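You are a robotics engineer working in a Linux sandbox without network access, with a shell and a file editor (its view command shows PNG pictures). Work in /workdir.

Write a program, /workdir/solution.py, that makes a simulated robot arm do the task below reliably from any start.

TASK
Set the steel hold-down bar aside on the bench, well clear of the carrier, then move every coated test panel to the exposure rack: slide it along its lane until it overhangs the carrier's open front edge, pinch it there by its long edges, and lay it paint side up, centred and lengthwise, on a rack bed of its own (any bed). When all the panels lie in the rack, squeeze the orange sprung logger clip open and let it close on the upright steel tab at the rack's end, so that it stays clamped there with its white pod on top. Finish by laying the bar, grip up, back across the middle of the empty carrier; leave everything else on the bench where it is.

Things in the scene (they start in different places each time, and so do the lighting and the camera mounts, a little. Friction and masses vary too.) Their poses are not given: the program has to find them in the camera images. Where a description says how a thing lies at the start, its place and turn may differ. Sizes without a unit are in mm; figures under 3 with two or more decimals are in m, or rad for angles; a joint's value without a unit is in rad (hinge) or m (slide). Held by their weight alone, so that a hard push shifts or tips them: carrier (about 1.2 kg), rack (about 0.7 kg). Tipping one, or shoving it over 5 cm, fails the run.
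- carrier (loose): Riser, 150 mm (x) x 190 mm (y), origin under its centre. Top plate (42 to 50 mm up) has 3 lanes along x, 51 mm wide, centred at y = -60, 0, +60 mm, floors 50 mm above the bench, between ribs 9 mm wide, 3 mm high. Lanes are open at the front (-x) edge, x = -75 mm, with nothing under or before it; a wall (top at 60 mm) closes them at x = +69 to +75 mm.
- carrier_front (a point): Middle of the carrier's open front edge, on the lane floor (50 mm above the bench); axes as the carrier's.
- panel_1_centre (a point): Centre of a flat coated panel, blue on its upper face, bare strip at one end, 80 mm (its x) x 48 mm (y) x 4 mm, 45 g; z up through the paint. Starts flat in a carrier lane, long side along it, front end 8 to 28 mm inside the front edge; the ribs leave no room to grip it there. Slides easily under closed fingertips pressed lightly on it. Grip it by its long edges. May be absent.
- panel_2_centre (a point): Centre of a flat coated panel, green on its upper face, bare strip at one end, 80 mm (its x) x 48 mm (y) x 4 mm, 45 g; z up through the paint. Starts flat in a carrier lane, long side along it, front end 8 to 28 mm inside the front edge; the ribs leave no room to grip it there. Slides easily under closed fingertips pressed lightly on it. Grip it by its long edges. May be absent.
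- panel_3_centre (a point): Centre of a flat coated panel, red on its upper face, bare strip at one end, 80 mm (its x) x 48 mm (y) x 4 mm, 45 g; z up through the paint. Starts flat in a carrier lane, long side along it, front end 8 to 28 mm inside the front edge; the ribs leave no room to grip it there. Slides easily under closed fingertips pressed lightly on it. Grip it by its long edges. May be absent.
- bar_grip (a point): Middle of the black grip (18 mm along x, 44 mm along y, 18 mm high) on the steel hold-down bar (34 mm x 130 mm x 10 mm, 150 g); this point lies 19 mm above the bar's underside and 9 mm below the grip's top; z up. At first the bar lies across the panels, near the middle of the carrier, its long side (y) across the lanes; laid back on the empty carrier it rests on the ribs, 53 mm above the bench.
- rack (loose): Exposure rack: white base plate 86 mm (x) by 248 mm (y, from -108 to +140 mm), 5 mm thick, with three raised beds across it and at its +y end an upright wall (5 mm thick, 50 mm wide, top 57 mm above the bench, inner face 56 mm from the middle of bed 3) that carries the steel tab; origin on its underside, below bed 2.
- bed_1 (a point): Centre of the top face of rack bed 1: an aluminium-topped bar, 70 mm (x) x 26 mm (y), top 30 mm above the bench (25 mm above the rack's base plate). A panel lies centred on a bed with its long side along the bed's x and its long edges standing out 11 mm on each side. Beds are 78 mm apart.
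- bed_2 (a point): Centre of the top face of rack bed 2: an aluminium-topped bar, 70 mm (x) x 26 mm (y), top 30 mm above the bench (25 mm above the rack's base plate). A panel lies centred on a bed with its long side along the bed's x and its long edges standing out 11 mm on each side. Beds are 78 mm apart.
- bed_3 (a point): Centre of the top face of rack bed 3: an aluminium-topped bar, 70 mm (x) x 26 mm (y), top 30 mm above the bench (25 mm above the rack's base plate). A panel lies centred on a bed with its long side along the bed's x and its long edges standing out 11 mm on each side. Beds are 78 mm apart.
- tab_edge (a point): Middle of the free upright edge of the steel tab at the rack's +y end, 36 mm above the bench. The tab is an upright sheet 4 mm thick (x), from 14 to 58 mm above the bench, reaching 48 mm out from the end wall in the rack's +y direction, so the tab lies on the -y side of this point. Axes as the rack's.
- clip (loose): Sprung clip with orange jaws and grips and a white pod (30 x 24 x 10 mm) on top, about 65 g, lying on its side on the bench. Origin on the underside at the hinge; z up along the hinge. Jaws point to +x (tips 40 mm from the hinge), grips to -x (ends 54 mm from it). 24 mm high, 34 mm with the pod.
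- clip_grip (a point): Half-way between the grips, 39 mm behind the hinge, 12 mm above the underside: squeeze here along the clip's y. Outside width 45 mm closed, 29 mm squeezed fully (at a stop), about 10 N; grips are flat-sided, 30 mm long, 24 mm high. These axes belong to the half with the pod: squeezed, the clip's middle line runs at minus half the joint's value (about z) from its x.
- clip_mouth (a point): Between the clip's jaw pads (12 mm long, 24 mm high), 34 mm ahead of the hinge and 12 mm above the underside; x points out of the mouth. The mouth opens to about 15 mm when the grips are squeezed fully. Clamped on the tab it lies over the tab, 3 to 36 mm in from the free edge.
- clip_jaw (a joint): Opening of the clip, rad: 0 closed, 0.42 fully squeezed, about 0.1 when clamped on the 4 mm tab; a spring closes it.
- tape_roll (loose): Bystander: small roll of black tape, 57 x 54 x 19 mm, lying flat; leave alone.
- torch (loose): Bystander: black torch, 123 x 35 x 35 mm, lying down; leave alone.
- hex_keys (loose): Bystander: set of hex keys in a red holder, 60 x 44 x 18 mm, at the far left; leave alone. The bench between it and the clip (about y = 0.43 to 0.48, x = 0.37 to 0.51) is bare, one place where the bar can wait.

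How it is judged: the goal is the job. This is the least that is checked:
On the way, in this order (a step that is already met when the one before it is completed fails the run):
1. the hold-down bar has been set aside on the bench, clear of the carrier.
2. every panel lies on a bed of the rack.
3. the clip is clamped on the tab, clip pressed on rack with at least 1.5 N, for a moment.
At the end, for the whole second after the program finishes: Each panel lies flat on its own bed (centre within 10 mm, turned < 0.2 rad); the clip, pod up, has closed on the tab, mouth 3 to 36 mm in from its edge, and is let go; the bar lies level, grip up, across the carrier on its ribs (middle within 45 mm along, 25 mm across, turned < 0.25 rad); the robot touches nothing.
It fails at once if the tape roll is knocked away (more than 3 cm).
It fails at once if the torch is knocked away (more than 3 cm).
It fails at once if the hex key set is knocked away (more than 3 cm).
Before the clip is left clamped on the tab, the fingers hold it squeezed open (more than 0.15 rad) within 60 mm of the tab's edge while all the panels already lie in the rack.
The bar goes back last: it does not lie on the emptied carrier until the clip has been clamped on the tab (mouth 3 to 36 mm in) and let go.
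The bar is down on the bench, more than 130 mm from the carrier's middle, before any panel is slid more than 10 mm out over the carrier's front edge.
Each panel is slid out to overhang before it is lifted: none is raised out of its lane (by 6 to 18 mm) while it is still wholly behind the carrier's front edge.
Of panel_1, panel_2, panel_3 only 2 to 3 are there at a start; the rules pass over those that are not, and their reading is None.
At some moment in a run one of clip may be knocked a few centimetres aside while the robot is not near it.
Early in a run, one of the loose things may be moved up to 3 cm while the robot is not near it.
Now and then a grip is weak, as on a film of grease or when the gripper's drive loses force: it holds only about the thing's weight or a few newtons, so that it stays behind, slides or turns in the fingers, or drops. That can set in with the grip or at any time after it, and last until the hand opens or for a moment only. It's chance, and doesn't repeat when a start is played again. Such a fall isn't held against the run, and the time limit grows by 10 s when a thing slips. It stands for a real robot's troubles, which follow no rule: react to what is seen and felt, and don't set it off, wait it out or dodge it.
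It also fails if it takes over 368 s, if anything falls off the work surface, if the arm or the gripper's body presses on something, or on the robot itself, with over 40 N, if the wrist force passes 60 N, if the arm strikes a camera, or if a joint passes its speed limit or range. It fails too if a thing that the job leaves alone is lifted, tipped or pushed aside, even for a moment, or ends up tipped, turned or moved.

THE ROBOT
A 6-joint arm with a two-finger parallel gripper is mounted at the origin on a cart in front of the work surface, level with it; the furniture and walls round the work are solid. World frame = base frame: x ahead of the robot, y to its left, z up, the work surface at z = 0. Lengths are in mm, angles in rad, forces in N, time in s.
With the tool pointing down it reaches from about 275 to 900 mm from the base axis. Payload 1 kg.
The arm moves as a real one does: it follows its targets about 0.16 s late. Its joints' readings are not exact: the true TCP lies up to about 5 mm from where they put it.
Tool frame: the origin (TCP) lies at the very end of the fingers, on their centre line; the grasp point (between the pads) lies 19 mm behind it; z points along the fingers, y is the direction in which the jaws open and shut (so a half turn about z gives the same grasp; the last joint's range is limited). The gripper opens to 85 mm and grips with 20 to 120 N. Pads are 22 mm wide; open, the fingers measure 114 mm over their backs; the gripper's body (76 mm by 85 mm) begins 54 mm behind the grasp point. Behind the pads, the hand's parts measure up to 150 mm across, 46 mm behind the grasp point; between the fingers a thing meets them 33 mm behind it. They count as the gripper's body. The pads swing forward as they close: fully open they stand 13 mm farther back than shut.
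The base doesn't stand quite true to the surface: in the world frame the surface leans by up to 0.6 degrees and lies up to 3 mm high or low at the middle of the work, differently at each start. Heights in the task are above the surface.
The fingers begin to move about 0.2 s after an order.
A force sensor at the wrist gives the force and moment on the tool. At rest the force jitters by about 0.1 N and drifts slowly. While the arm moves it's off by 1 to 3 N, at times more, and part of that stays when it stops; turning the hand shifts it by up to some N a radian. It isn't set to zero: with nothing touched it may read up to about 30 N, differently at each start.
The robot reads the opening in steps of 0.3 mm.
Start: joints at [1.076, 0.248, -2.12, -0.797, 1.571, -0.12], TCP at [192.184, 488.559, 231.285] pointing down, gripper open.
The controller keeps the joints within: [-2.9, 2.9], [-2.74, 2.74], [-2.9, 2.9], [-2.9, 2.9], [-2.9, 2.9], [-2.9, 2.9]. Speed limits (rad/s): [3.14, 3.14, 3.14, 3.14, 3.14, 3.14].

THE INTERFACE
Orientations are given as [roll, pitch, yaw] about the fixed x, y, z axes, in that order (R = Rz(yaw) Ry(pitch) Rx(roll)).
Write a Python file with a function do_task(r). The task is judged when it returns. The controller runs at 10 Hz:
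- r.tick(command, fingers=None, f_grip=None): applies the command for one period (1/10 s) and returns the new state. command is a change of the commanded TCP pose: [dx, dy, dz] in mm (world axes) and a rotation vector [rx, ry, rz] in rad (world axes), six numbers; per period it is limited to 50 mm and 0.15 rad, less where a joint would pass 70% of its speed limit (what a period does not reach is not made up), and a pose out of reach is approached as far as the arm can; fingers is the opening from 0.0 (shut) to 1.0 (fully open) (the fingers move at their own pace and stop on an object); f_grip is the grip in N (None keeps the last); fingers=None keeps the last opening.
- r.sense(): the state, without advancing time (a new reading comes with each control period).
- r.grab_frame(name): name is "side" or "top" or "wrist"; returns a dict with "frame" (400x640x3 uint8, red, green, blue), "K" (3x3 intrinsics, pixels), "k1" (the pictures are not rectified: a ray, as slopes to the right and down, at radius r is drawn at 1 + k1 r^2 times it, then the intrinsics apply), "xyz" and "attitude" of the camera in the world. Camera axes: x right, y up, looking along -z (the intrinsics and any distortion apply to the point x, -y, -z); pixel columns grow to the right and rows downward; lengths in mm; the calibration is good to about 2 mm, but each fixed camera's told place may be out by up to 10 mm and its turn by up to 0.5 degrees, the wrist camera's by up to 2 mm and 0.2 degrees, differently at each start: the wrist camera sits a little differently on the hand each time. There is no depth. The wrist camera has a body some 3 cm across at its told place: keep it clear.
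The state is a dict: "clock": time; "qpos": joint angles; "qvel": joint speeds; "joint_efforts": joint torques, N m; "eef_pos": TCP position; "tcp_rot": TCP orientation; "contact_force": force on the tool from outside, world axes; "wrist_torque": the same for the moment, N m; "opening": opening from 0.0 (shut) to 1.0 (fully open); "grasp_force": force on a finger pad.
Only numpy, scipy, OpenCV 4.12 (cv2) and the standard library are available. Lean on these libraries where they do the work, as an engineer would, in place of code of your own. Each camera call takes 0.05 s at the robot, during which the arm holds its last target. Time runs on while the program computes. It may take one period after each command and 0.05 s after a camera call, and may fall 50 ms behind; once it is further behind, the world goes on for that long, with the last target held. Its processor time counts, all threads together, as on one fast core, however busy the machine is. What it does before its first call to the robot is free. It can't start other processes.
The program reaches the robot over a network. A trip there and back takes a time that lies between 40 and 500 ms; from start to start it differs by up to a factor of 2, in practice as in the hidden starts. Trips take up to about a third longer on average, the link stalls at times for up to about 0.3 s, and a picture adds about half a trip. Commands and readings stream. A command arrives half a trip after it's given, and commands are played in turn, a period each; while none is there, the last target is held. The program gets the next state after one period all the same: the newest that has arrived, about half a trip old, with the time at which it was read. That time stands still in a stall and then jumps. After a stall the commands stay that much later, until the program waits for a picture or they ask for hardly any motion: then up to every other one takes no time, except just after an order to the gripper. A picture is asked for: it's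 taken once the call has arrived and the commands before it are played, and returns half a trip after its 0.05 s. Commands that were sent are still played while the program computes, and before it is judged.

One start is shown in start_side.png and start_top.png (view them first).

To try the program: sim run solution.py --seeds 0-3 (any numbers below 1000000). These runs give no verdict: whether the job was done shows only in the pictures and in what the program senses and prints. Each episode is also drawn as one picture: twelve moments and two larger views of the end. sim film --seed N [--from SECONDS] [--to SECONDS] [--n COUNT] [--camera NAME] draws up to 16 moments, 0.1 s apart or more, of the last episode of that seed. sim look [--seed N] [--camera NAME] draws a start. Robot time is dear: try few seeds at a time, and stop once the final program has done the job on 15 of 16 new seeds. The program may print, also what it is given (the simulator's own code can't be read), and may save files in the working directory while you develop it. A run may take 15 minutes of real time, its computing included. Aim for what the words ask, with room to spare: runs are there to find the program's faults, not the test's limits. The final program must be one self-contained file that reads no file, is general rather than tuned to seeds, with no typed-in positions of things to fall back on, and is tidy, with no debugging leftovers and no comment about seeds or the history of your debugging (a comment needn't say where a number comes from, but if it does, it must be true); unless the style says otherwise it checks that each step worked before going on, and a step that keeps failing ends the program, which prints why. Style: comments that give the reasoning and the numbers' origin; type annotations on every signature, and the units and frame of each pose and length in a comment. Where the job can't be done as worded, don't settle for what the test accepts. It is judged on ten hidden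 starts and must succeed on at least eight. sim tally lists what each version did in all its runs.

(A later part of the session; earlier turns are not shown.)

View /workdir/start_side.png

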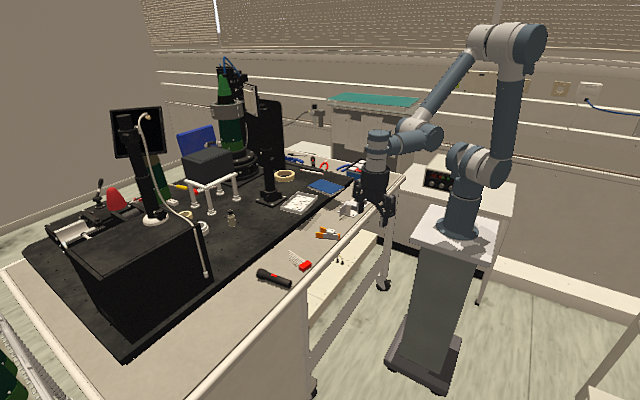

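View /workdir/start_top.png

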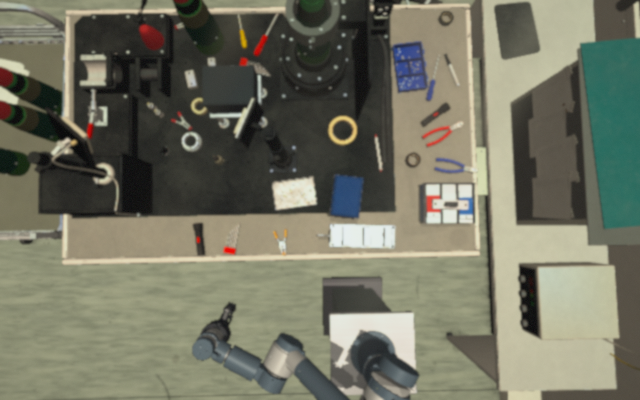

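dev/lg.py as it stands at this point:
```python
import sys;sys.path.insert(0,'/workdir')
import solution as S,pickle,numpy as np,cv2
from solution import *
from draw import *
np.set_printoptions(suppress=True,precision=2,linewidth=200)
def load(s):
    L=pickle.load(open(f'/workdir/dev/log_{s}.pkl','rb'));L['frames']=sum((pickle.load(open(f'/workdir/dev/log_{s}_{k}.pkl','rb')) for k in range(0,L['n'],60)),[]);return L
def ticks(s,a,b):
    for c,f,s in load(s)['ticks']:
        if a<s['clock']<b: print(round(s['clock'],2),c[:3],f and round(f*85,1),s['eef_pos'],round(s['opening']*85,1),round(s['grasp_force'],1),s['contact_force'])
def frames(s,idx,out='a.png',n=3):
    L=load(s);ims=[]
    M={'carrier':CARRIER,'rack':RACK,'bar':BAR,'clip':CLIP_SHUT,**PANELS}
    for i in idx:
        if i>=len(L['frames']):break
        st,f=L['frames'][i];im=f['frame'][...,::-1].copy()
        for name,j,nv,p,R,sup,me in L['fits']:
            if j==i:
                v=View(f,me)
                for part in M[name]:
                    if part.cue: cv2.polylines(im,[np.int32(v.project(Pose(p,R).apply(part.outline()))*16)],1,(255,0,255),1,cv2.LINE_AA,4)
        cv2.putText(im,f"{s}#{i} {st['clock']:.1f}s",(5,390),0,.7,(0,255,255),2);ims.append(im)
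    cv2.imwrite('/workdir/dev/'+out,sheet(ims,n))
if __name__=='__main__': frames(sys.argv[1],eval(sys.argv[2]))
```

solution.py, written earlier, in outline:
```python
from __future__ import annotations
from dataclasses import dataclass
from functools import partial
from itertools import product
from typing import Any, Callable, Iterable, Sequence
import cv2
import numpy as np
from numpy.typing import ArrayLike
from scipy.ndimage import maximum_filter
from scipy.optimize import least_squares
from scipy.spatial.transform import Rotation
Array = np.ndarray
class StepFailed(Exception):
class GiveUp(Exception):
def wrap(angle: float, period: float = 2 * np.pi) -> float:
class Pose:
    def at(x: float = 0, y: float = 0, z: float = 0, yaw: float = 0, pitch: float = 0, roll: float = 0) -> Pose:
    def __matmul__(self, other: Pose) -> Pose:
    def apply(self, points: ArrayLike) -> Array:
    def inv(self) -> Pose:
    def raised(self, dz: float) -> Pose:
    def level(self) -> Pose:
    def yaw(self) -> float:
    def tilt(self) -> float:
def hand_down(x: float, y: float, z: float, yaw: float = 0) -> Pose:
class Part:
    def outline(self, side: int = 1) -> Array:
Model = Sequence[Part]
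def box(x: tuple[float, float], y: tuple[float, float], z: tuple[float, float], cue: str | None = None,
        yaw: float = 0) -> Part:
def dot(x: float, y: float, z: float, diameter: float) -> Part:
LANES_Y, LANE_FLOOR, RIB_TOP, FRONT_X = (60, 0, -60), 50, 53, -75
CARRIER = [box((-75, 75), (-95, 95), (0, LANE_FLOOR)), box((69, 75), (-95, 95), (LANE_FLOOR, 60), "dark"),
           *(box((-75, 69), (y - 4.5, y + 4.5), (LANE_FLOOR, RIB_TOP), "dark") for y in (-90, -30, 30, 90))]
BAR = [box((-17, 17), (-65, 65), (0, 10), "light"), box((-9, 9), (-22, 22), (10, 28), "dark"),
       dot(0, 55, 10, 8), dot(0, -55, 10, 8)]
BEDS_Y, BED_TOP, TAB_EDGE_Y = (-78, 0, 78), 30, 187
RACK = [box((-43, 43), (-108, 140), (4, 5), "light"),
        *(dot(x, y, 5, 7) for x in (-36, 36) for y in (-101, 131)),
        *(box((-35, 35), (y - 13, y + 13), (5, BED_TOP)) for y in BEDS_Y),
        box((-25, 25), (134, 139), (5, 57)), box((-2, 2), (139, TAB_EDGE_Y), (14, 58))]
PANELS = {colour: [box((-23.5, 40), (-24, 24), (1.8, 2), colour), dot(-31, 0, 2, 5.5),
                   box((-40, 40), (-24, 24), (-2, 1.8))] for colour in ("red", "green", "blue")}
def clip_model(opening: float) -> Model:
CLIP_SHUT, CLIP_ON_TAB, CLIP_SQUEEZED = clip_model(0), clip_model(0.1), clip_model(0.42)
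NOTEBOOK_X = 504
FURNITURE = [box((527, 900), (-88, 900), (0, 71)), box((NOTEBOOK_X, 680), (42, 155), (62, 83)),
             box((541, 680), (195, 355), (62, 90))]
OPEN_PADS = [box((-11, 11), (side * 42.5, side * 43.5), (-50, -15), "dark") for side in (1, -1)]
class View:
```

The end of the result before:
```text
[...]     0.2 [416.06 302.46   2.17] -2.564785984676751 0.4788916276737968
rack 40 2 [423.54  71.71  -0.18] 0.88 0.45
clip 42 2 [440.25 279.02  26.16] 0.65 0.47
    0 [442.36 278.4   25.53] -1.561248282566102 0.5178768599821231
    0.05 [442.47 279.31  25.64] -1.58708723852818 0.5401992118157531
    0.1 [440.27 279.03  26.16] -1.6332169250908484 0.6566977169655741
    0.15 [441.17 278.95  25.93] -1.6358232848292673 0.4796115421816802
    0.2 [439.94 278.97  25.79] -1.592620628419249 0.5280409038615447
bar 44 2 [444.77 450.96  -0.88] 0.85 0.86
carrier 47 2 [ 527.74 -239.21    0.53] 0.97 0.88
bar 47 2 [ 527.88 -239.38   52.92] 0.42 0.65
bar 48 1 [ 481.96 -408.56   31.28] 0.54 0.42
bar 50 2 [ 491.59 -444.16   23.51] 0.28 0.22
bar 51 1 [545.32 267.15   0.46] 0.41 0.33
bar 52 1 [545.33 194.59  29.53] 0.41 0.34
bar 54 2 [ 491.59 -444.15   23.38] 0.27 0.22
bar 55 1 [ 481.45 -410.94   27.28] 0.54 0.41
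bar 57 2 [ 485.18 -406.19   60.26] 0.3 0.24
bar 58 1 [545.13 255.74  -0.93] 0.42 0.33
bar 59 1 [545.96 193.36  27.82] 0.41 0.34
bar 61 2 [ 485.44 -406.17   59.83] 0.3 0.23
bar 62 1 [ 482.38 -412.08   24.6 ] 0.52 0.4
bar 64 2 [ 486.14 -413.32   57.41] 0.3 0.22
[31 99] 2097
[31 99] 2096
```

```bash
cd /workdir/dev; cat > t6.py <<'E'
from lg import *
import solution as S
D=[]
for n in ('q8','q23','q26'):
    out=pickle.load(open(n+'.pkl','rb'));D.append([View(out[i][1]) for i in (5,6)])
L=load(4);D.append([View(L['frames'][k][1]) for k in (10,11)])
def mk(q): return [box((-43, 43), (-108, 140), (q[5], 5), "light"),*(dot(x, y, q[4], q[3]) for x in (-q[0], q[0]) for y in (q[1], q[2])),*RACK[5:]]
P=[]
for V in D:
    g=template_guesses(V[1],RACK,0,FIXTURE_YAWS,np.array([[350,560],[-200,200]]))
    f=best_fit(V,RACK,g,LEVEL);P.append(f.pose);print(f.pose.p,f.support)
def opt(mk,q,st,D,P):
    score=lambda q:np.mean([refine(V,mk(q),p.level(),LEVEL).support for V,p in zip(D,P)])
    b=score(q);print(b)
    for it in range(4):
        for i in range(len(q)):
            for sg in (1,-1):
                t=q.copy();t[i]+=sg*st[i];c=score(t)
                if c>b+.002:b,q=c,t;break
        print(q,b)
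    for V,p in zip(D,P): f=refine(V,mk(q),p.level(),LEVEL);print(f.pose.p,f.support)
    return q
q=opt(mk,np.array([36,-101,131,7,5,4.]),[.5,.5,.5,.5,.5,.9],D,P)
V=[View(L['frames'][k][1],L['fits'][0][-1]) for k in (41,42)];p=Pose.at(440.3,279,26,-1.63)
ims=[draw(S,D[3][1],[(mk(q),P[3])],3,crop=500)]
for sg in (-1,0,1):
  for o in (.1,.13):
    m=clip_model(o);T=Pose.at(yaw=sg*o/2);m=[Part(T@x.pose,x.half,x.cue,x.disc) for x in m[:2]]+m[2:]
    f=refine(V,m,p,ANYHOW);print(sg,o,f.pose.p,f.pose.yaw,f.support)
  ims.append(draw(S,V[1],[(m,f.pose)],5,crop=500))
cv2.imwrite('a.png',sheet(ims,2))
E
python3 t6.py
```

View /workdir/dev/a.png

```text
[449.09 -24.04  -2.79] 0.7294987209759937
[443.61 -35.72   0.92] 0.8097775131135494
[446.    14.1   -5.01] 0.8233834760472112
[424.77  70.54  -0.4 ] 0.6774389698649735
0.774125872958487
[  36.5 -100.5  130.5    7.5    4.5    3.1] 0.8997141995677889
[  36.5 -100.5  130.     7.5    4.     3.1] 0.9746645982299912
[  36.5 -100.5  130.     7.5    4.     3.1] 0.9746645982299912
[  36.5 -100.5  130.     7.5    4.     3.1] 0.9746645982299912
[449.27 -23.62  -1.72] 0.9858757062146892
[443.91 -34.44   3.11] 0.9838056680161942
[446.27  14.36  -3.37] 1.0
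[424.79  70.62  -0.09] 0.9289770186890816
-1 0.1 [440.26 279.01  26.08] -1.6313690513292969 0.6153288219195174
-1 0.13 [440.39 278.95  26.24] -1.6276844786437248 0.5738683729579813
0 0.1 [440.26 279.02  26.16] -1.6333232146607866 0.6541418650793652
0 0.13 [440.03 278.94  26.31] -1.6347962002488248 0.6053494944717871
1 0.1 [440.26 279.02  26.19] -1.6347713357757367 0.6676841263894835
1 0.13 [439.96 278.96  26.3 ] -1.6367982306301572 0.6152201699611503
```

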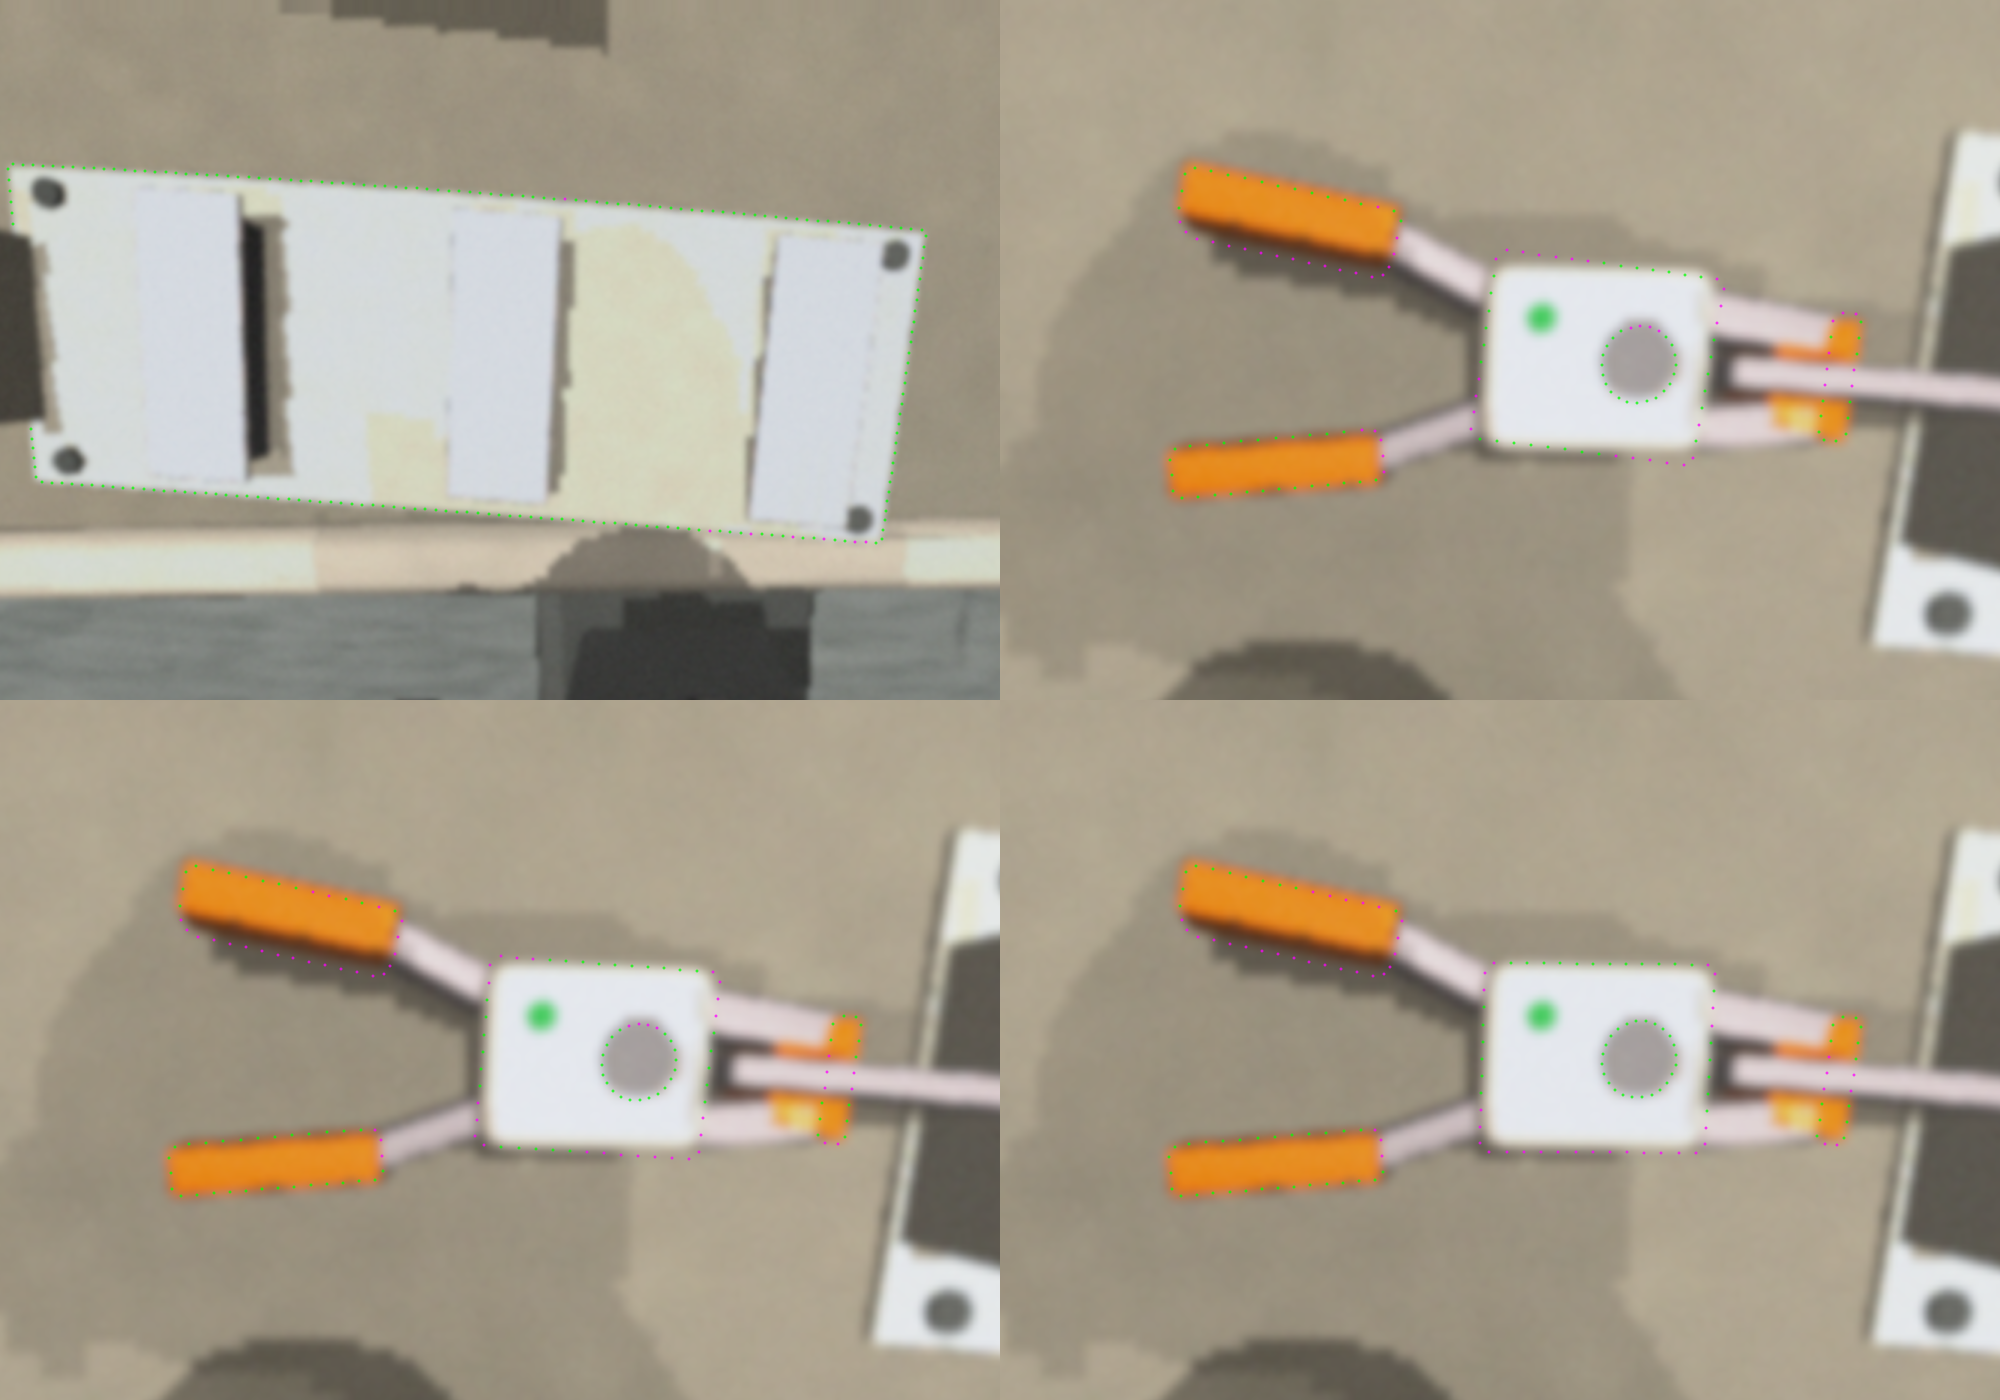

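```bash
cd /workdir/dev; sed -i 's/dot(x, y, q\[4\], q\[3\])/dot(x, y, max(q[4],5), q[3])/; s/np.array(\[36,-101,131,7,5,4.\]),\[.5,.5,.5,.5,.5,.9\]/np.array([36,-101,131,7,5.5,4.]),[.5,.5,.5,.5,.5,0]/' t6.py; python3 t6.py | head -13; cp a.png b.png; python3 -c "
import cv2;cv2.imwrite('b.png',cv2.imread('a.png')[:700,:1000])"
```

View /workdir/dev/b.png

```bash
cd /workdir/dev; sed -n '/^class Job/,$p' part2.py
```

```text
[449.09 -24.04  -2.79] 0.7294987209759937
[443.61 -35.72   0.92] 0.8097775131135494
[446.    14.1   -5.01] 0.8233834760472112
[424.77  70.54  -0.4 ] 0.6774389698649735
0.783959573284148
[  36.5 -100.5  130.5    7.5    5.     4. ] 0.8751790740092782
[  36.5 -100.5  130.     7.5    5.     4. ] 0.896696242799764
[  36.5 -100.5  129.5    8.     5.     4. ] 0.9187969459814689
[  36.5 -100.5  129.     8.     5.5    4. ] 0.9368814258934113
[449.12 -23.86  -2.56] 0.9948347107438016
[443.79 -34.84   2.35] 0.9091293160346526
[446.18  14.31  -3.97] 0.9862068965517241
[424.75  70.59  -0.48] 0.8573547802434666
```

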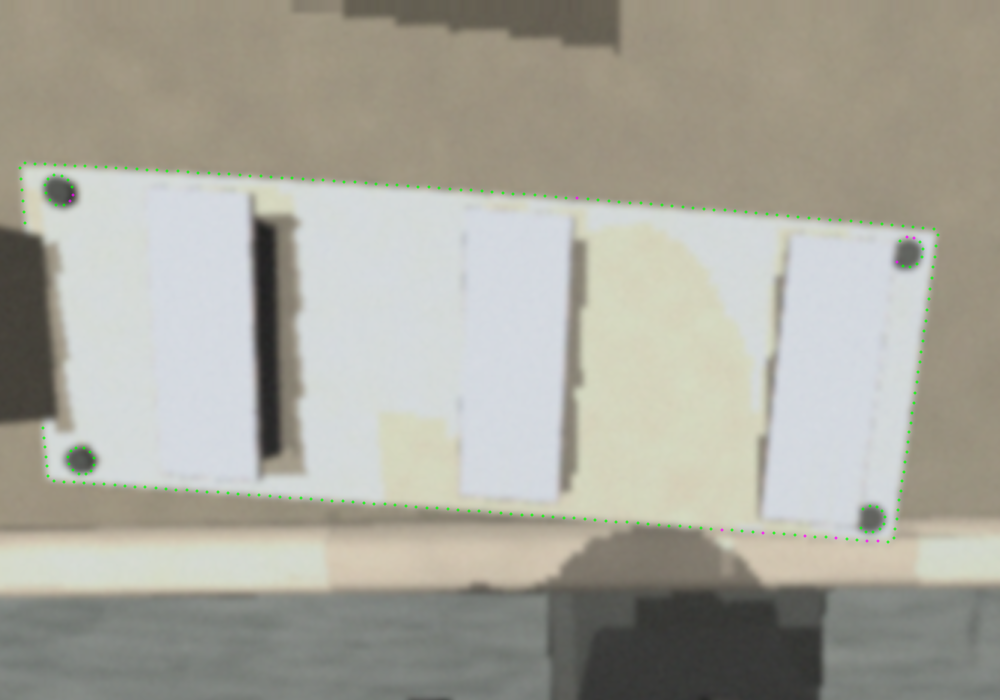

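```text
class Job:
    """Each step looks at its thing and returns True if that is where it belongs. If not, it does the next
    thing towards that and returns False, so the next call is both the check and the retry."""

    def __init__(self, robot: Any) -> None:
        self.arm = Arm(robot)
        self.models: dict[str, Model] = {"carrier": CARRIER, "rack": RACK, "bar": BAR, "clip": CLIP_SHUT, **PANELS}
        self.poses: dict[str, Pose] = {}  # last known, world
        self.held: str | None = None
        self.grasp: Grasp | None = None  # by which it is held
        self.beds: dict[str, float] = {}  # panel's colour -> its bed's y in the rack's frame, mm

    def say(self, text: str) -> None:
        print(f"{self.arm.state['clock']:6.1f} s  {text}")

    # ---- looking

    @property
    def bench_z(self) -> float:
        """World height of the bench at the rack, mm; elsewhere it differs by up to about 6 mm."""
        return self.poses["rack"].p[2] if "rack" in self.poses else 0.0

    def others(self, *names: str) -> list[tuple[Model, Pose]]:
        """The furniture and all known things but the named ones."""
        return [(FURNITURE, Pose.at())] + [(self.models[name], pose) for name, pose in self.poses.items() if name not in names]

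    def travel(self, goal: Pose, opening: float | None = None) -> None:
        """To a tool pose above everything, with the hand empty."""
        if self.arm.target.p[2] < self.bench_z + TRAVEL_Z - 30:  # a brisk start makes the hand sway by 2 or 3 mm
            self.arm.move(self.arm.target.raised(3), 15)
        self.arm.rise_to(self.bench_z + TRAVEL_Z)
        self.arm.move(goal.raised(max(self.bench_z + TRAVEL_Z - goal.p[2], 0)), opening=opening)

    def look_at(self, point: Array, distance: float, yaw: float = 0, baseline: float = 70) -> list[View]:
        """A stereo pair (or one view, for baseline 0) from `distance` mm above a world point."""
        stops = [self.arm.viewpoint(point, distance, yaw, left) for left in {-baseline / 2, baseline / 2}]
        views = []
        for stop in sorted(stops, key=lambda pose: np.linalg.norm(pose.p - self.arm.target.p)):
            self.travel(stop)
            views.append(self.arm.look())
        return views

    def fit(self, name: str, views: Sequence[View], around: Array, radius: float, freedom: Sequence[float] = LEVEL) -> Fit:
        """The best fit of a thing within `radius` mm of a world point. `freedom` is for the carrier and the rack."""
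        model, last = self.models[name], self.poses.get(name)
        area = np.c_[around[:2] - radius, around[:2] + radius]
        area[0] = area[0].clip(*STRIP_X)
        if name in PANELS:
            guesses = [guess for view in views for guess in paint_guesses(view, name)]
            return best_fit(views, model, guesses + ([last] if last else []), ANYHOW)
        if name in ("carrier", "rack"):
            guesses = template_guesses(views[0], model, last.p[2] if last else self.bench_z, FIXTURE_YAWS, area, 2)
            cover = self.others(name, "carrier", "rack", "clip")
            return best_fit(views, model, guesses + ([last.level()] if last else []), freedom, cover)
        # The bar and the clip may lie on the bench, on the rack or on the carrier; the last height comes first.
        heights = [last.p[2]] if last else []
        heights += [z for z in self.bench_z + np.array([0, BED_TOP, RIB_TOP]) if not last or abs(z - last.p[2]) > 8]
        best = Fit(Pose.at(), 0)
        for z in heights:
            guesses = template_guesses(views[0], model, z, ALL_YAWS[16:48] if name == "bar" else ALL_YAWS, area)
            for shape in (model, CLIP_ON_TAB) if name == "clip" else (model,):
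                fit = best_fit(views, shape, guesses + ([last] if last else []), ANYHOW)
                if fit.support > best.support and fit.pose.p[2] > self.bench_z - 15:
                    best = fit
            if best.support > 0.68:
                break
        return best

    def find(self, name: str, distance: float, centre: Array | None = None, yaw: float = 0) -> Pose:
        """Measures a thing from `distance` mm above where it should be (or above `centre`, world, mm), and
        the carrier and the rack too if they are close by. If it is not there, the strip is searched."""
        enough = 0.7 if name in PANELS else 0.55
        point = self.poses[name].p if centre is None else centre
        stations = sorted(STATIONS, key=lambda station: abs(station[1] - point[1]))
        for _ in range(len(STATIONS) + 2):
            views = self.look_at(point, distance, yaw)
            for fixture in ("carrier", "rack"):
                if fixture != name and np.linalg.norm((self.poses[fixture].p - point)[:2]) < 110:
                    fit = self.fit(fixture, views, self.poses[fixture].p, 45, SAME_HEIGHT)
                    if fit.support > 0.6:
                        self.poses[fixture] = fit.pose
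            fit = self.fit(name, views, point, 70)
            if fit.support > enough:
                self.poses[name] = fit.pose
                return fit.pose
            while True:
                if not stations:
                    raise StepFailed(f"cannot find the {name}")
                station = stations.pop(0)
                fit = self.fit(name, self.look_at(station, 380, baseline=0), station, 220)
                if fit.support > enough - 0.1:
                    break
            self.poses[name], point, yaw = fit.pose, fit.pose.p, 0
        raise StepFailed(f"cannot measure the {name}")

    def survey(self) -> None:
        """Finds the carrier, the rack, the bar and the clip roughly, on the way along the strip."""
        self.arm.calibrate_camera()
        self.arm.move(self.arm.viewpoint(STATIONS[0], 380, 0))
        self.arm.resync()
        views = [self.look_at(station, 380, baseline=0)[0] for station in STATIONS]
        for name in ("rack", "carrier"):
            fit = max((self.fit(name, [view], station, 190) for view, station in zip(views, STATIONS)),
                      key=lambda fit: fit.support)
            if fit.support < 0.55:
                raise GiveUp(f"cannot find the {name}")
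            self.poses[name] = fit.pose
        self.poses["clip"] = max((self.fit("clip", [view], station, 190) for view, station in zip(views, STATIONS[:1])),
                                 key=lambda fit: fit.support).pose
        self.poses["bar"] = self.poses["carrier"] @ Pose.at(z=LANE_FLOOR + 4)

    def find_panels(self) -> None:
        """Sees which panels are there and gives each a bed. The lane nearest the rack goes first, to the
        farthest bed that is needed, so that no panel is carried over another."""
        self.find("rack", 250)
        for _ in range(3):
            carrier = self.find("carrier", 290, yaw=self.poses["carrier"].yaw)
            view = self.arm.look()
            for colour in PANELS:
                fit = best_fit([view], PANELS[colour], paint_guesses(view, colour), ANYHOW)
                if fit.support > 0.7 and np.abs(carrier.inv().apply(fit.pose.p)[:2]).max() < 95:
                    self.poses[colour] = fit.pose
            found = sorted((colour for colour in PANELS if colour in self.poses), key=lambda c: -self.poses[c].p[1])
            if len(found) >= 2:
                self.beds = dict(zip(found, BEDS_Y[len(found) - 1::-1]))
                return
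        raise GiveUp("fewer than two panels are seen in the carrier")

    # ---- handling

    def choose_grasp(self, name: str, options: Iterable[Grasp]) -> Grasp | None:
        """The best grasp for which the hand has room on its way down. On a thing that lies askew the hand
        leans with it, wholly or in part. None if there is no room."""
        thing, obstacles, rated = self.poses[name], self.others(name), []
        axis = np.cross(thing.R[:, 2], [0, 0, 1])
        for grasp, upright in product(options, (1,) if thing.tilt < 0.1 else (0, 0.5)):
            tool = thing @ grasp.tool
            tool = Pose(tool.p, Rotation.from_rotvec(axis * upright / np.sinc(thing.tilt / np.pi)).as_matrix() @ tool.R)
            if self.arm.can_reach(tool):
                cost = grasp.cost + 6 * upright * thing.tilt + 0.2 * abs(self.arm.wrist_angle(tool))
                rated.append(Grasp(thing.inv() @ tool, grasp.width, grasp.opening, cost))
        for grasp in sorted(rated, key=lambda grasp: grasp.cost):
            tool = thing @ grasp.tool
            points = tool.apply(np.vstack([hand_points(grasp.opening), hand_points(grasp.width)]))
            if points[:, 2].min() > self.floor_near(thing) - 2 and clearance(
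                    np.vstack([points + [0, 0, dz] for dz in (0, 8, 16, 28, 45)]), obstacles) > 1:
                return grasp
        return None

    def floor_near(self, thing: Pose) -> float:
        """World height of the bench near a thing, mm, from the line through the rack's and the carrier's."""
        rack, carrier = self.poses["rack"].p, self.poses["carrier"].p
        return rack[2] + (thing.p[1] - rack[1]) * np.clip((carrier[2] - rack[2]) / (carrier[1] - rack[1]), -0.012, 0.012)

    def pick(self, name: str, grasp: Grasp, force: float, felt: float, squeeze_from: float = 0) -> Pose:
        """Grips a thing with `force` N, feeling the last `felt` mm of the way down. Returns the thing's
        pose in the tool frame."""
        arm, tool = self.arm, self.poses[name] @ grasp.tool
        self.travel(tool.raised(30), grasp.opening)
        arm.set_opening(grasp.opening)
        arm.move(tool.raised(felt), 120)
        # The tips come down by `swing` as they close, which matters at a floor right under a 4 mm panel.
        swing = pad_retreat(grasp.opening) - pad_retreat(grasp.width)
        if felt and arm.feel([0, 0, -felt - (swing if name in PANELS else 0)], 3):
            arm.move(arm.target.raised(swing + 0.7))
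        else:
            arm.move(tool)
        arm.settle()
        self.held, self.grasp = name, grasp
        arm.grip(grasp.width, force, squeeze_from)
        return arm.target.inv() @ self.poses[name]

    def let_go(self) -> None:
        self.arm.settle()
        if self.held == "clip" and self.grasp.width == CLIP_SQUEEZED_WIDTH:
            self.arm.release(56, sprung_to=47)  # no wider: the slab's edge can be close behind the tab
        else:
            self.arm.release(self.grasp.opening)
        self.held = None

    def tool_for(self, goal: Pose, in_hand: Pose) -> Pose:
        """Tool pose that puts the held thing at `goal`. The bar goes whichever way round suits the wrist,
        a panel end for end only if it must, the clip never."""
        tools = [goal @ Pose.at(yaw=turn) @ in_hand.inv() for turn in (0, np.pi)[:1 if self.held == "clip" else 2]]
        if self.held == "bar":
            tools.sort(key=lambda tool: abs(self.arm.wrist_angle(tool)))
        for tool in filter(self.arm.can_reach, tools):
            return tool
        raise StepFailed("it sits too crooked in the fingers")

    def see_in_hand(self, in_hand: Pose, pitches: Sequence[float], pivot_z: float) -> Fit:
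        """Where the held thing now is in the tool frame. Between flat pads it can only slide along them and
        turn about the jaws' axis; it is tried turned by each of `pitches` about tool height pivot_z, mm."""
        view = self.arm.look(290 if self.held in PANELS else View.HAND_ROW)  # all of a panel shows between the pads
        tool, model = self.arm.tool_in(view), self.models[self.held]
        along_jaws = np.abs(in_hand.R[1]) > 0.7
        freedom = (*np.where(along_jaws, 1, 10), *np.where(along_jaws, 0.3, 0.02))
        guesses = [tool @ Pose.at(z=pivot_z, pitch=pitch) @ Pose.at(z=-pivot_z) @ in_hand for pitch in pitches]
        fit = refine([view], model, tool @ in_hand, freedom)
        if fit.support < 0.75:
            fit = best_fit([view], model, [fit.pose, *guesses], freedom)
        return Fit(tool.inv() @ fit.pose, fit.support)

    def set_down(self, tool: Pose, margin: float) -> None:
        """Lowers the held thing, from `margin` mm above a tool pose, until it touches, and lets go."""
        self.arm.move(tool.raised(margin), 120)
        if not self.arm.feel([0, 0, -2 * margin - 1]):  # it is down all the same, but gives way in a weak grip
            self.say("no touch felt")
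        self.let_go()

    def recover(self) -> None:
        """After a failed attempt: notes where the thing was lost, frees the hand and takes it up."""
        arm = self.arm
        if self.held:
            last = self.poses[self.held]
            self.poses[self.held] = Pose(np.r_[(arm.pose @ self.grasp.tool.inv()).p[:2], last.p[2]], last.R)
            if arm.held_width is not None:  # still in the fingers: down onto whatever is below
                arm.held_width = None
                arm.feel([0, 0, self.floor_near(arm.target) - 3 - arm.target.p[2]], 4)
            if arm.opening < self.grasp.width - 8:  # nothing between the fingers, but there may be below them
                arm.rise_to(self.bench_z + TRAVEL_Z, 120)
                self.held = None
            else:
                self.let_go()
        arm.rise_to(self.bench_z + TRAVEL_Z, 120)

    # ---- the bar

    def carry_bar(self, goal: Callable[[], Pose], over: Pose, margin: float) -> None:
        """Takes the bar to above `over` and lays it at goal(), whose height is good to `margin` mm."""
        grasp = self.choose_grasp("bar", BAR_GRASPS)
        if grasp is None:
            raise StepFailed("there is no room to grip the bar")
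        in_hand = self.pick("bar", grasp, 60, 0 if self.poses["bar"].tilt < 0.1 else 6)
        height = self.bench_z + 97  # of the bar's underside: its ends swing over the notebook
        self.arm.rise_to(self.arm.target.p[2] + height - self.poses["bar"].p[2], 150)
        self.arm.move(self.tool_for(over.raised(height - over.p[2]), in_hand), bow=True)
        seen = self.see_in_hand(in_hand, (-0.3, 0.3), -8)
        self.say(f"DBG bar in hand {(in_hand.inv() @ seen.pose).p} {(in_hand.inv() @ seen.pose).tilt:.3f} {seen.support:.2f}")
        if seen.support > 0.6 and slipped(in_hand, seen.pose):
            in_hand = seen.pose
        place = goal()
        tool = self.tool_for(place, in_hand)
        self.arm.move(tool.raised(self.arm.target.p[2] - tool.p[2]))
        self.set_down(tool, margin)
        self.poses["bar"] = self.arm.target @ in_hand

    def parking_place(self) -> Pose:
        """Lengthwise along x on the bare place, where it leaves most room to the clip and the hex keys,
        which may have been moved. Seen from above that place."""
        view = self.arm.look()
        ys, xs = np.arange(340, 580.0), np.arange(370, 530.0)
        pixels = view.project(np.stack(np.broadcast_arrays(xs[:, None], ys, self.bench_z + 18), -1))
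        taken = {cue: ys[np.sum((view.sample(cue, pixels) > 0.5) & view.shows(pixels), 0) > 3]
                 for cue in ("orange", "red patch")}
        # Beyond the clip's grips the fingers need 25 mm; the keys fan out up to 15 mm beside their red holder.
        low = taken["orange"][taken["orange"] < PARKING_Y[1]].max(initial=ys[0]) + 25
        high = taken["red patch"][taken["red patch"] > low].min(initial=ys[-1]) - 15
        place = Pose.at(PARKING_X, np.clip((low + high) / 2, *PARKING_Y), 0, -np.pi / 2)
        self.say(f"DBG park {low} {high} {place.p}")
        return place.raised(self.floor_near(place))

    def park_bar(self) -> bool:
        bar = self.find("bar", 210)
        if (bar.tilt < 0.12 and abs(bar.p[2] - self.floor_near(bar)) < 8 and abs(bar.p[0] - PARKING_X) < 30
                and PARKING_Y[0] - 10 < bar.p[1] < PARKING_Y[1] + 10 and abs(wrap(bar.yaw - np.pi / 2, np.pi)) < 0.3):
            return True
        self.carry_bar(self.parking_place, Pose.at(PARKING_X, np.mean(PARKING_Y), 0, -np.pi / 2), 7)
        return False

    def return_bar(self) -> bool:
        bar, carrier = self.find("bar", 230), self.poses["carrier"]
        there = carrier.inv() @ bar
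        if (np.abs(there.p - [0, 0, RIB_TOP]) < [20, 12, 4]).all() and there.tilt < 0.1 and abs(wrap(there.yaw, np.pi)) < 0.12:
            return True
        goal = carrier @ Pose.at(z=RIB_TOP)
        self.carry_bar(lambda: goal, goal, 4)
        return False

    # ---- the panels

    def slide(self, colour: str, shift: Array) -> None:
        """Drags a panel that lies about flat by `shift` (world, mm) under the closed fingertips."""
        arm, panel = self.arm, self.poses[colour]
        # Pressing behind its middle keeps the load over the support when the front end hangs out.
        behind = -18 * np.sign(shift @ panel.R[:, 0]) if np.linalg.norm(shift) > 0 else 0
        tool = hand_down(*panel.apply([behind, 0, 2]), wrap(panel.yaw, np.pi))
        self.travel(tool.raised(30), 0)
        arm.set_opening(0)
        arm.move(tool.raised(4), 120)
        arm.settle()
        zero = arm.mean_force()
        if not arm.feel([0, 0, -10]):
            raise StepFailed("the fingertips did not meet the panel")
        self.say(f"DBG touch dz {arm.target.p[2] - tool.p[2]:.2f}")
        depth, start = PRESS / arm.STIFFNESS, arm.target
        arm.move(start.raised(-depth))
        arm.wait(lambda: False, 0.4)
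        log = []
        for u in np.linspace(0, 1, int(np.linalg.norm(shift) / 1.6) + 4):  # 16 mm/s on average
            # A tenth of the force error a period is what the loop bears with 0.8 s of delay.
            depth += np.clip(0.1 * (PRESS - (arm.force - zero)[2]) / arm.STIFFNESS, -0.1, 0.05)
            arm.tick(Pose(start.p + shift * u * u * (3 - 2 * u), start.R).raised(-depth))
            log.append((arm.force - zero)[2])
        self.say(f"DBG slide {np.round(log[::2],1).tolist()}")
        arm.wait(lambda: False, 0.4)
        arm.move(arm.target.raised(6), 30)
        self.poses[colour] = Pose(panel.p + shift, panel.R)

    def carry_panel(self, colour: str, grasp: Grasp, felt: float) -> None:
        arm, start = self.arm, self.poses[colour]
        in_hand = self.pick(colour, grasp, 40, felt)
        pinched, pivot = arm.target, grasp.tool.p[2]
        droops = np.arange(-0.2, -1.3, -0.2)
        # 26 mm above the lane floor, the fingertips clear the ribs and the rack's wall.
        arm.rise_to(pinched.p[2] + self.bench_z + LANE_FLOOR + 28 - start.p[2], 100)
        seen = self.see_in_hand(in_hand, droops, pivot)
        self.say(f"DBG lifted {(in_hand.inv() @ seen.pose).p} {(in_hand.inv() @ seen.pose).tilt:.3f} {seen.support:.2f}")
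        if seen.support < 0.6 or (in_hand.inv() @ seen.pose).tilt > 0.2:
            self.set_down(pinched, 6)
            raise StepFailed("the panel did not come up level")
        bed = self.poses["rack"] @ Pose.at(0, self.beds[colour], BED_TOP + 2)
        # The notebook may hang over a bed's far end: the panel comes down in front of it and goes in low.
        short = Pose.at(-max(bed.p[0] + 40 + 18 - NOTEBOOK_X, 0) / bed.R[0, 0])
        tool = self.tool_for(bed @ short, in_hand)
        arm.move(tool.raised(arm.target.p[2] - tool.p[2]), 250, bow=True)
        seen = self.see_in_hand(in_hand, droops, pivot)
        self.say(f"DBG over bed {(in_hand.inv() @ seen.pose).p} {(in_hand.inv() @ seen.pose).tilt:.3f} {seen.support:.2f}")
        if seen.support < 0.6:
            raise StepFailed("the panel is not seen in the fingers")
        if slipped(in_hand, seen.pose):
            in_hand = seen.pose
            tool = self.tool_for(bed @ short, in_hand)
            arm.move(tool.raised(arm.target.p[2] - tool.p[2]))
        if short.p[0]:
            arm.move(tool.raised(12), 150)
        tool = self.tool_for(bed, in_hand)
        arm.move(tool.raised(12), 150)
        self.set_down(tool, 3.5)
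        self.poses[colour] = arm.target @ in_hand

    def rack_panel(self, colour: str) -> bool:
        last, carrier = self.poses[colour], self.poses["carrier"]
        if np.abs(carrier.inv().apply(last.p)[:2]).max() < 95:
            panel = self.find(colour, 290, carrier.apply([-12, carrier.inv().apply(last.p)[1] / 2, LANE_FLOOR]), carrier.yaw)
        else:
            panel = self.find(colour, 240)
        carrier = self.poses["carrier"]
        on_bed = (self.poses["rack"] @ Pose.at(0, self.beds[colour], BED_TOP + 2)).inv() @ panel
        in_carrier = carrier.inv() @ panel
        self.say(f"DBG {colour} bed {on_bed.p} {on_bed.yaw:.3f} {on_bed.tilt:.3f} carrier {in_carrier.p} {in_carrier.yaw:.3f} {in_carrier.tilt:.3f}")
        if np.hypot(*on_bed.p[:2]) < 6.5 and abs(on_bed.p[2]) < 4 and abs(wrap(on_bed.yaw, np.pi)) < 0.12 and on_bed.tilt < 0.12:
            return True
        x, y, z = in_carrier.p
        if x > FRONT_X - 3 and x < 75 and abs(y) < 95 and z > LANE_FLOOR - 3:
            overhang = FRONT_X - x + 40
            in_lane = abs(wrap(in_carrier.yaw, np.pi)) < 0.08 and min(abs(y - lane) for lane in LANES_Y) < 3
            if in_lane:  # the lane tells its height and tilt better than the picture does
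                self.poses[colour] = carrier @ Pose.at(x, y, LANE_FLOOR + 2, in_carrier.yaw)
            if overhang < OVERHANG - 4:
                self.slide(colour, carrier.R[:, 0] * (overhang - OVERHANG))
                return False
            if in_lane:
                # The pads pass 4.5 mm in front of the edge and reach 9 mm below the panel.
                spot = carrier @ hand_down(FRONT_X - 15.5, y, LANE_FLOOR - 9 - pad_retreat(48), wrap(in_carrier.yaw, np.pi))
                self.carry_panel(colour, Grasp(self.poses[colour].inv() @ spot, 48, 62, 0), 0)
                return False
        grasp = self.choose_grasp(colour, LOOSE_PANEL_GRASPS)
        if grasp is None:
            raise StepFailed("there is no room to pinch the panel")
        self.carry_panel(colour, grasp, 7)
        return False

    # ---- the clip

    def move_clip_clear(self, tab: Pose) -> None:
        """Carries the clip by its pod to the bare bench in front of the tab."""
        grasp = self.choose_grasp("clip", POD_GRASPS)
        if grasp is None:
            raise StepFailed("there is no room to grip the clip")
        in_hand = self.pick("clip", grasp, 40, 4)
        spot = tab.apply([-100, 0, 0])
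        tool = self.tool_for(Pose.at(PARKING_X - 10, spot[1], spot[2], np.pi), in_hand)
        self.arm.move(self.arm.target.raised(10), 60)
        self.arm.rise_to(tool.p[2] + 10)
        self.arm.move(Pose(np.r_[tool.p[:2], self.arm.target.p[2]], self.arm.target.R), 100)
        self.arm.move(tool.raised(10))
        self.set_down(tool, 5)
        self.poses["clip"] = self.arm.target @ in_hand

    def clamp_clip(self) -> bool:
        arm = self.arm
        self.find("rack", 250, self.poses["rack"].apply([0, 40, 0]))
        clip = self.find("clip", 220)
        tab = self.poses["rack"] @ Pose.at(0, TAB_EDGE_Y, 0, -np.pi / 2)  # on the bench under the edge, x into the tab
        depth, aside, height = tab.inv().apply(clip.apply([34, 0, 12]))
        self.say(f"DBG clip {clip.p} {clip.yaw:.3f} {clip.tilt:.3f} depth {depth:.1f} {aside:.1f} {height:.1f}")
        if 6 < depth < 30 and abs(aside) < 4 and 24 < height < 50 and clip.tilt < 0.25:
            return True
        grasp = self.choose_grasp("clip", CLIP_GRASPS)
        if grasp is None:
            self.move_clip_clear(tab)
            return False
        in_hand = self.pick("clip", grasp, 35, 4, squeeze_from=51)
        before = arm.look()
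        # Squeezed between the pads, the clip's middle line is the tool's, whatever the picture said.
        in_hand = Pose(in_hand.p * [1, 0, 1], grasp.tool.inv().R)
        ready = self.tool_for(tab @ Pose.at(-34 - 22, 0, CLIP_LIFT), in_hand)
        arm.rise_to(ready.p[2], 80)
        arm.move(Pose(ready.p, arm.target.R), 200)  # first there, then round: the jaws sweep 16 mm short of the tab
        arm.move(ready)
        after = arm.look()
        if arm.feel(tab.R[:, 0] * (22 + CLIP_DEPTH), 12, 3):
            self.say(f"DBG bumped {tab.inv().apply((arm.target @ in_hand).apply([34, 0, 12]))}")
        self.let_go()
        self.poses["clip"] = arm.target @ in_hand
        return False

    # ---- the whole

    def finish(self, title: str, step: Callable[[], bool], planned: int) -> bool:
        """Repeats a step until it finds its work done. Says whether that took no more than the `planned` actions."""
        for actions in range(planned + 5):
            try:
                if step():
                    self.say(f"{title}: done")
                    return actions <= planned
            except StepFailed as failure:
                self.say(f"{title}: {failure}")
                self.recover()
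        raise GiveUp(f"{title}: it keeps failing")

    def run(self) -> None:
        self.survey()
        self.finish("bar aside", self.park_bar, 1)
        self.find_panels()
        steps = [(f"{colour} panel onto the rack", partial(self.rack_panel, colour), 2) for colour in self.beds]
        steps += [("clip onto the tab", self.clamp_clip, 1), ("bar back", self.return_bar, 1)]
        for k, step in enumerate(steps):
            if not self.finish(*step):
                for earlier in steps[:k]:  # what fell may have knocked something that was already in place
                    self.finish(*earlier)
        self.arm.settle()


def slipped(expected: Pose, seen: Pose) -> bool:
    """Whether a thing is seen farther from its expected pose than one picture's error."""
    change = expected.inv() @ seen
    return np.linalg.norm(change.p) > 3.5 or change.tilt > 0.08


def do_task(r: Any) -> None:
    job = Job(r)
    try:
        job.run()
    except (GiveUp, StepFailed) as reason:
        job.say(f"giving up: {reason}")
```

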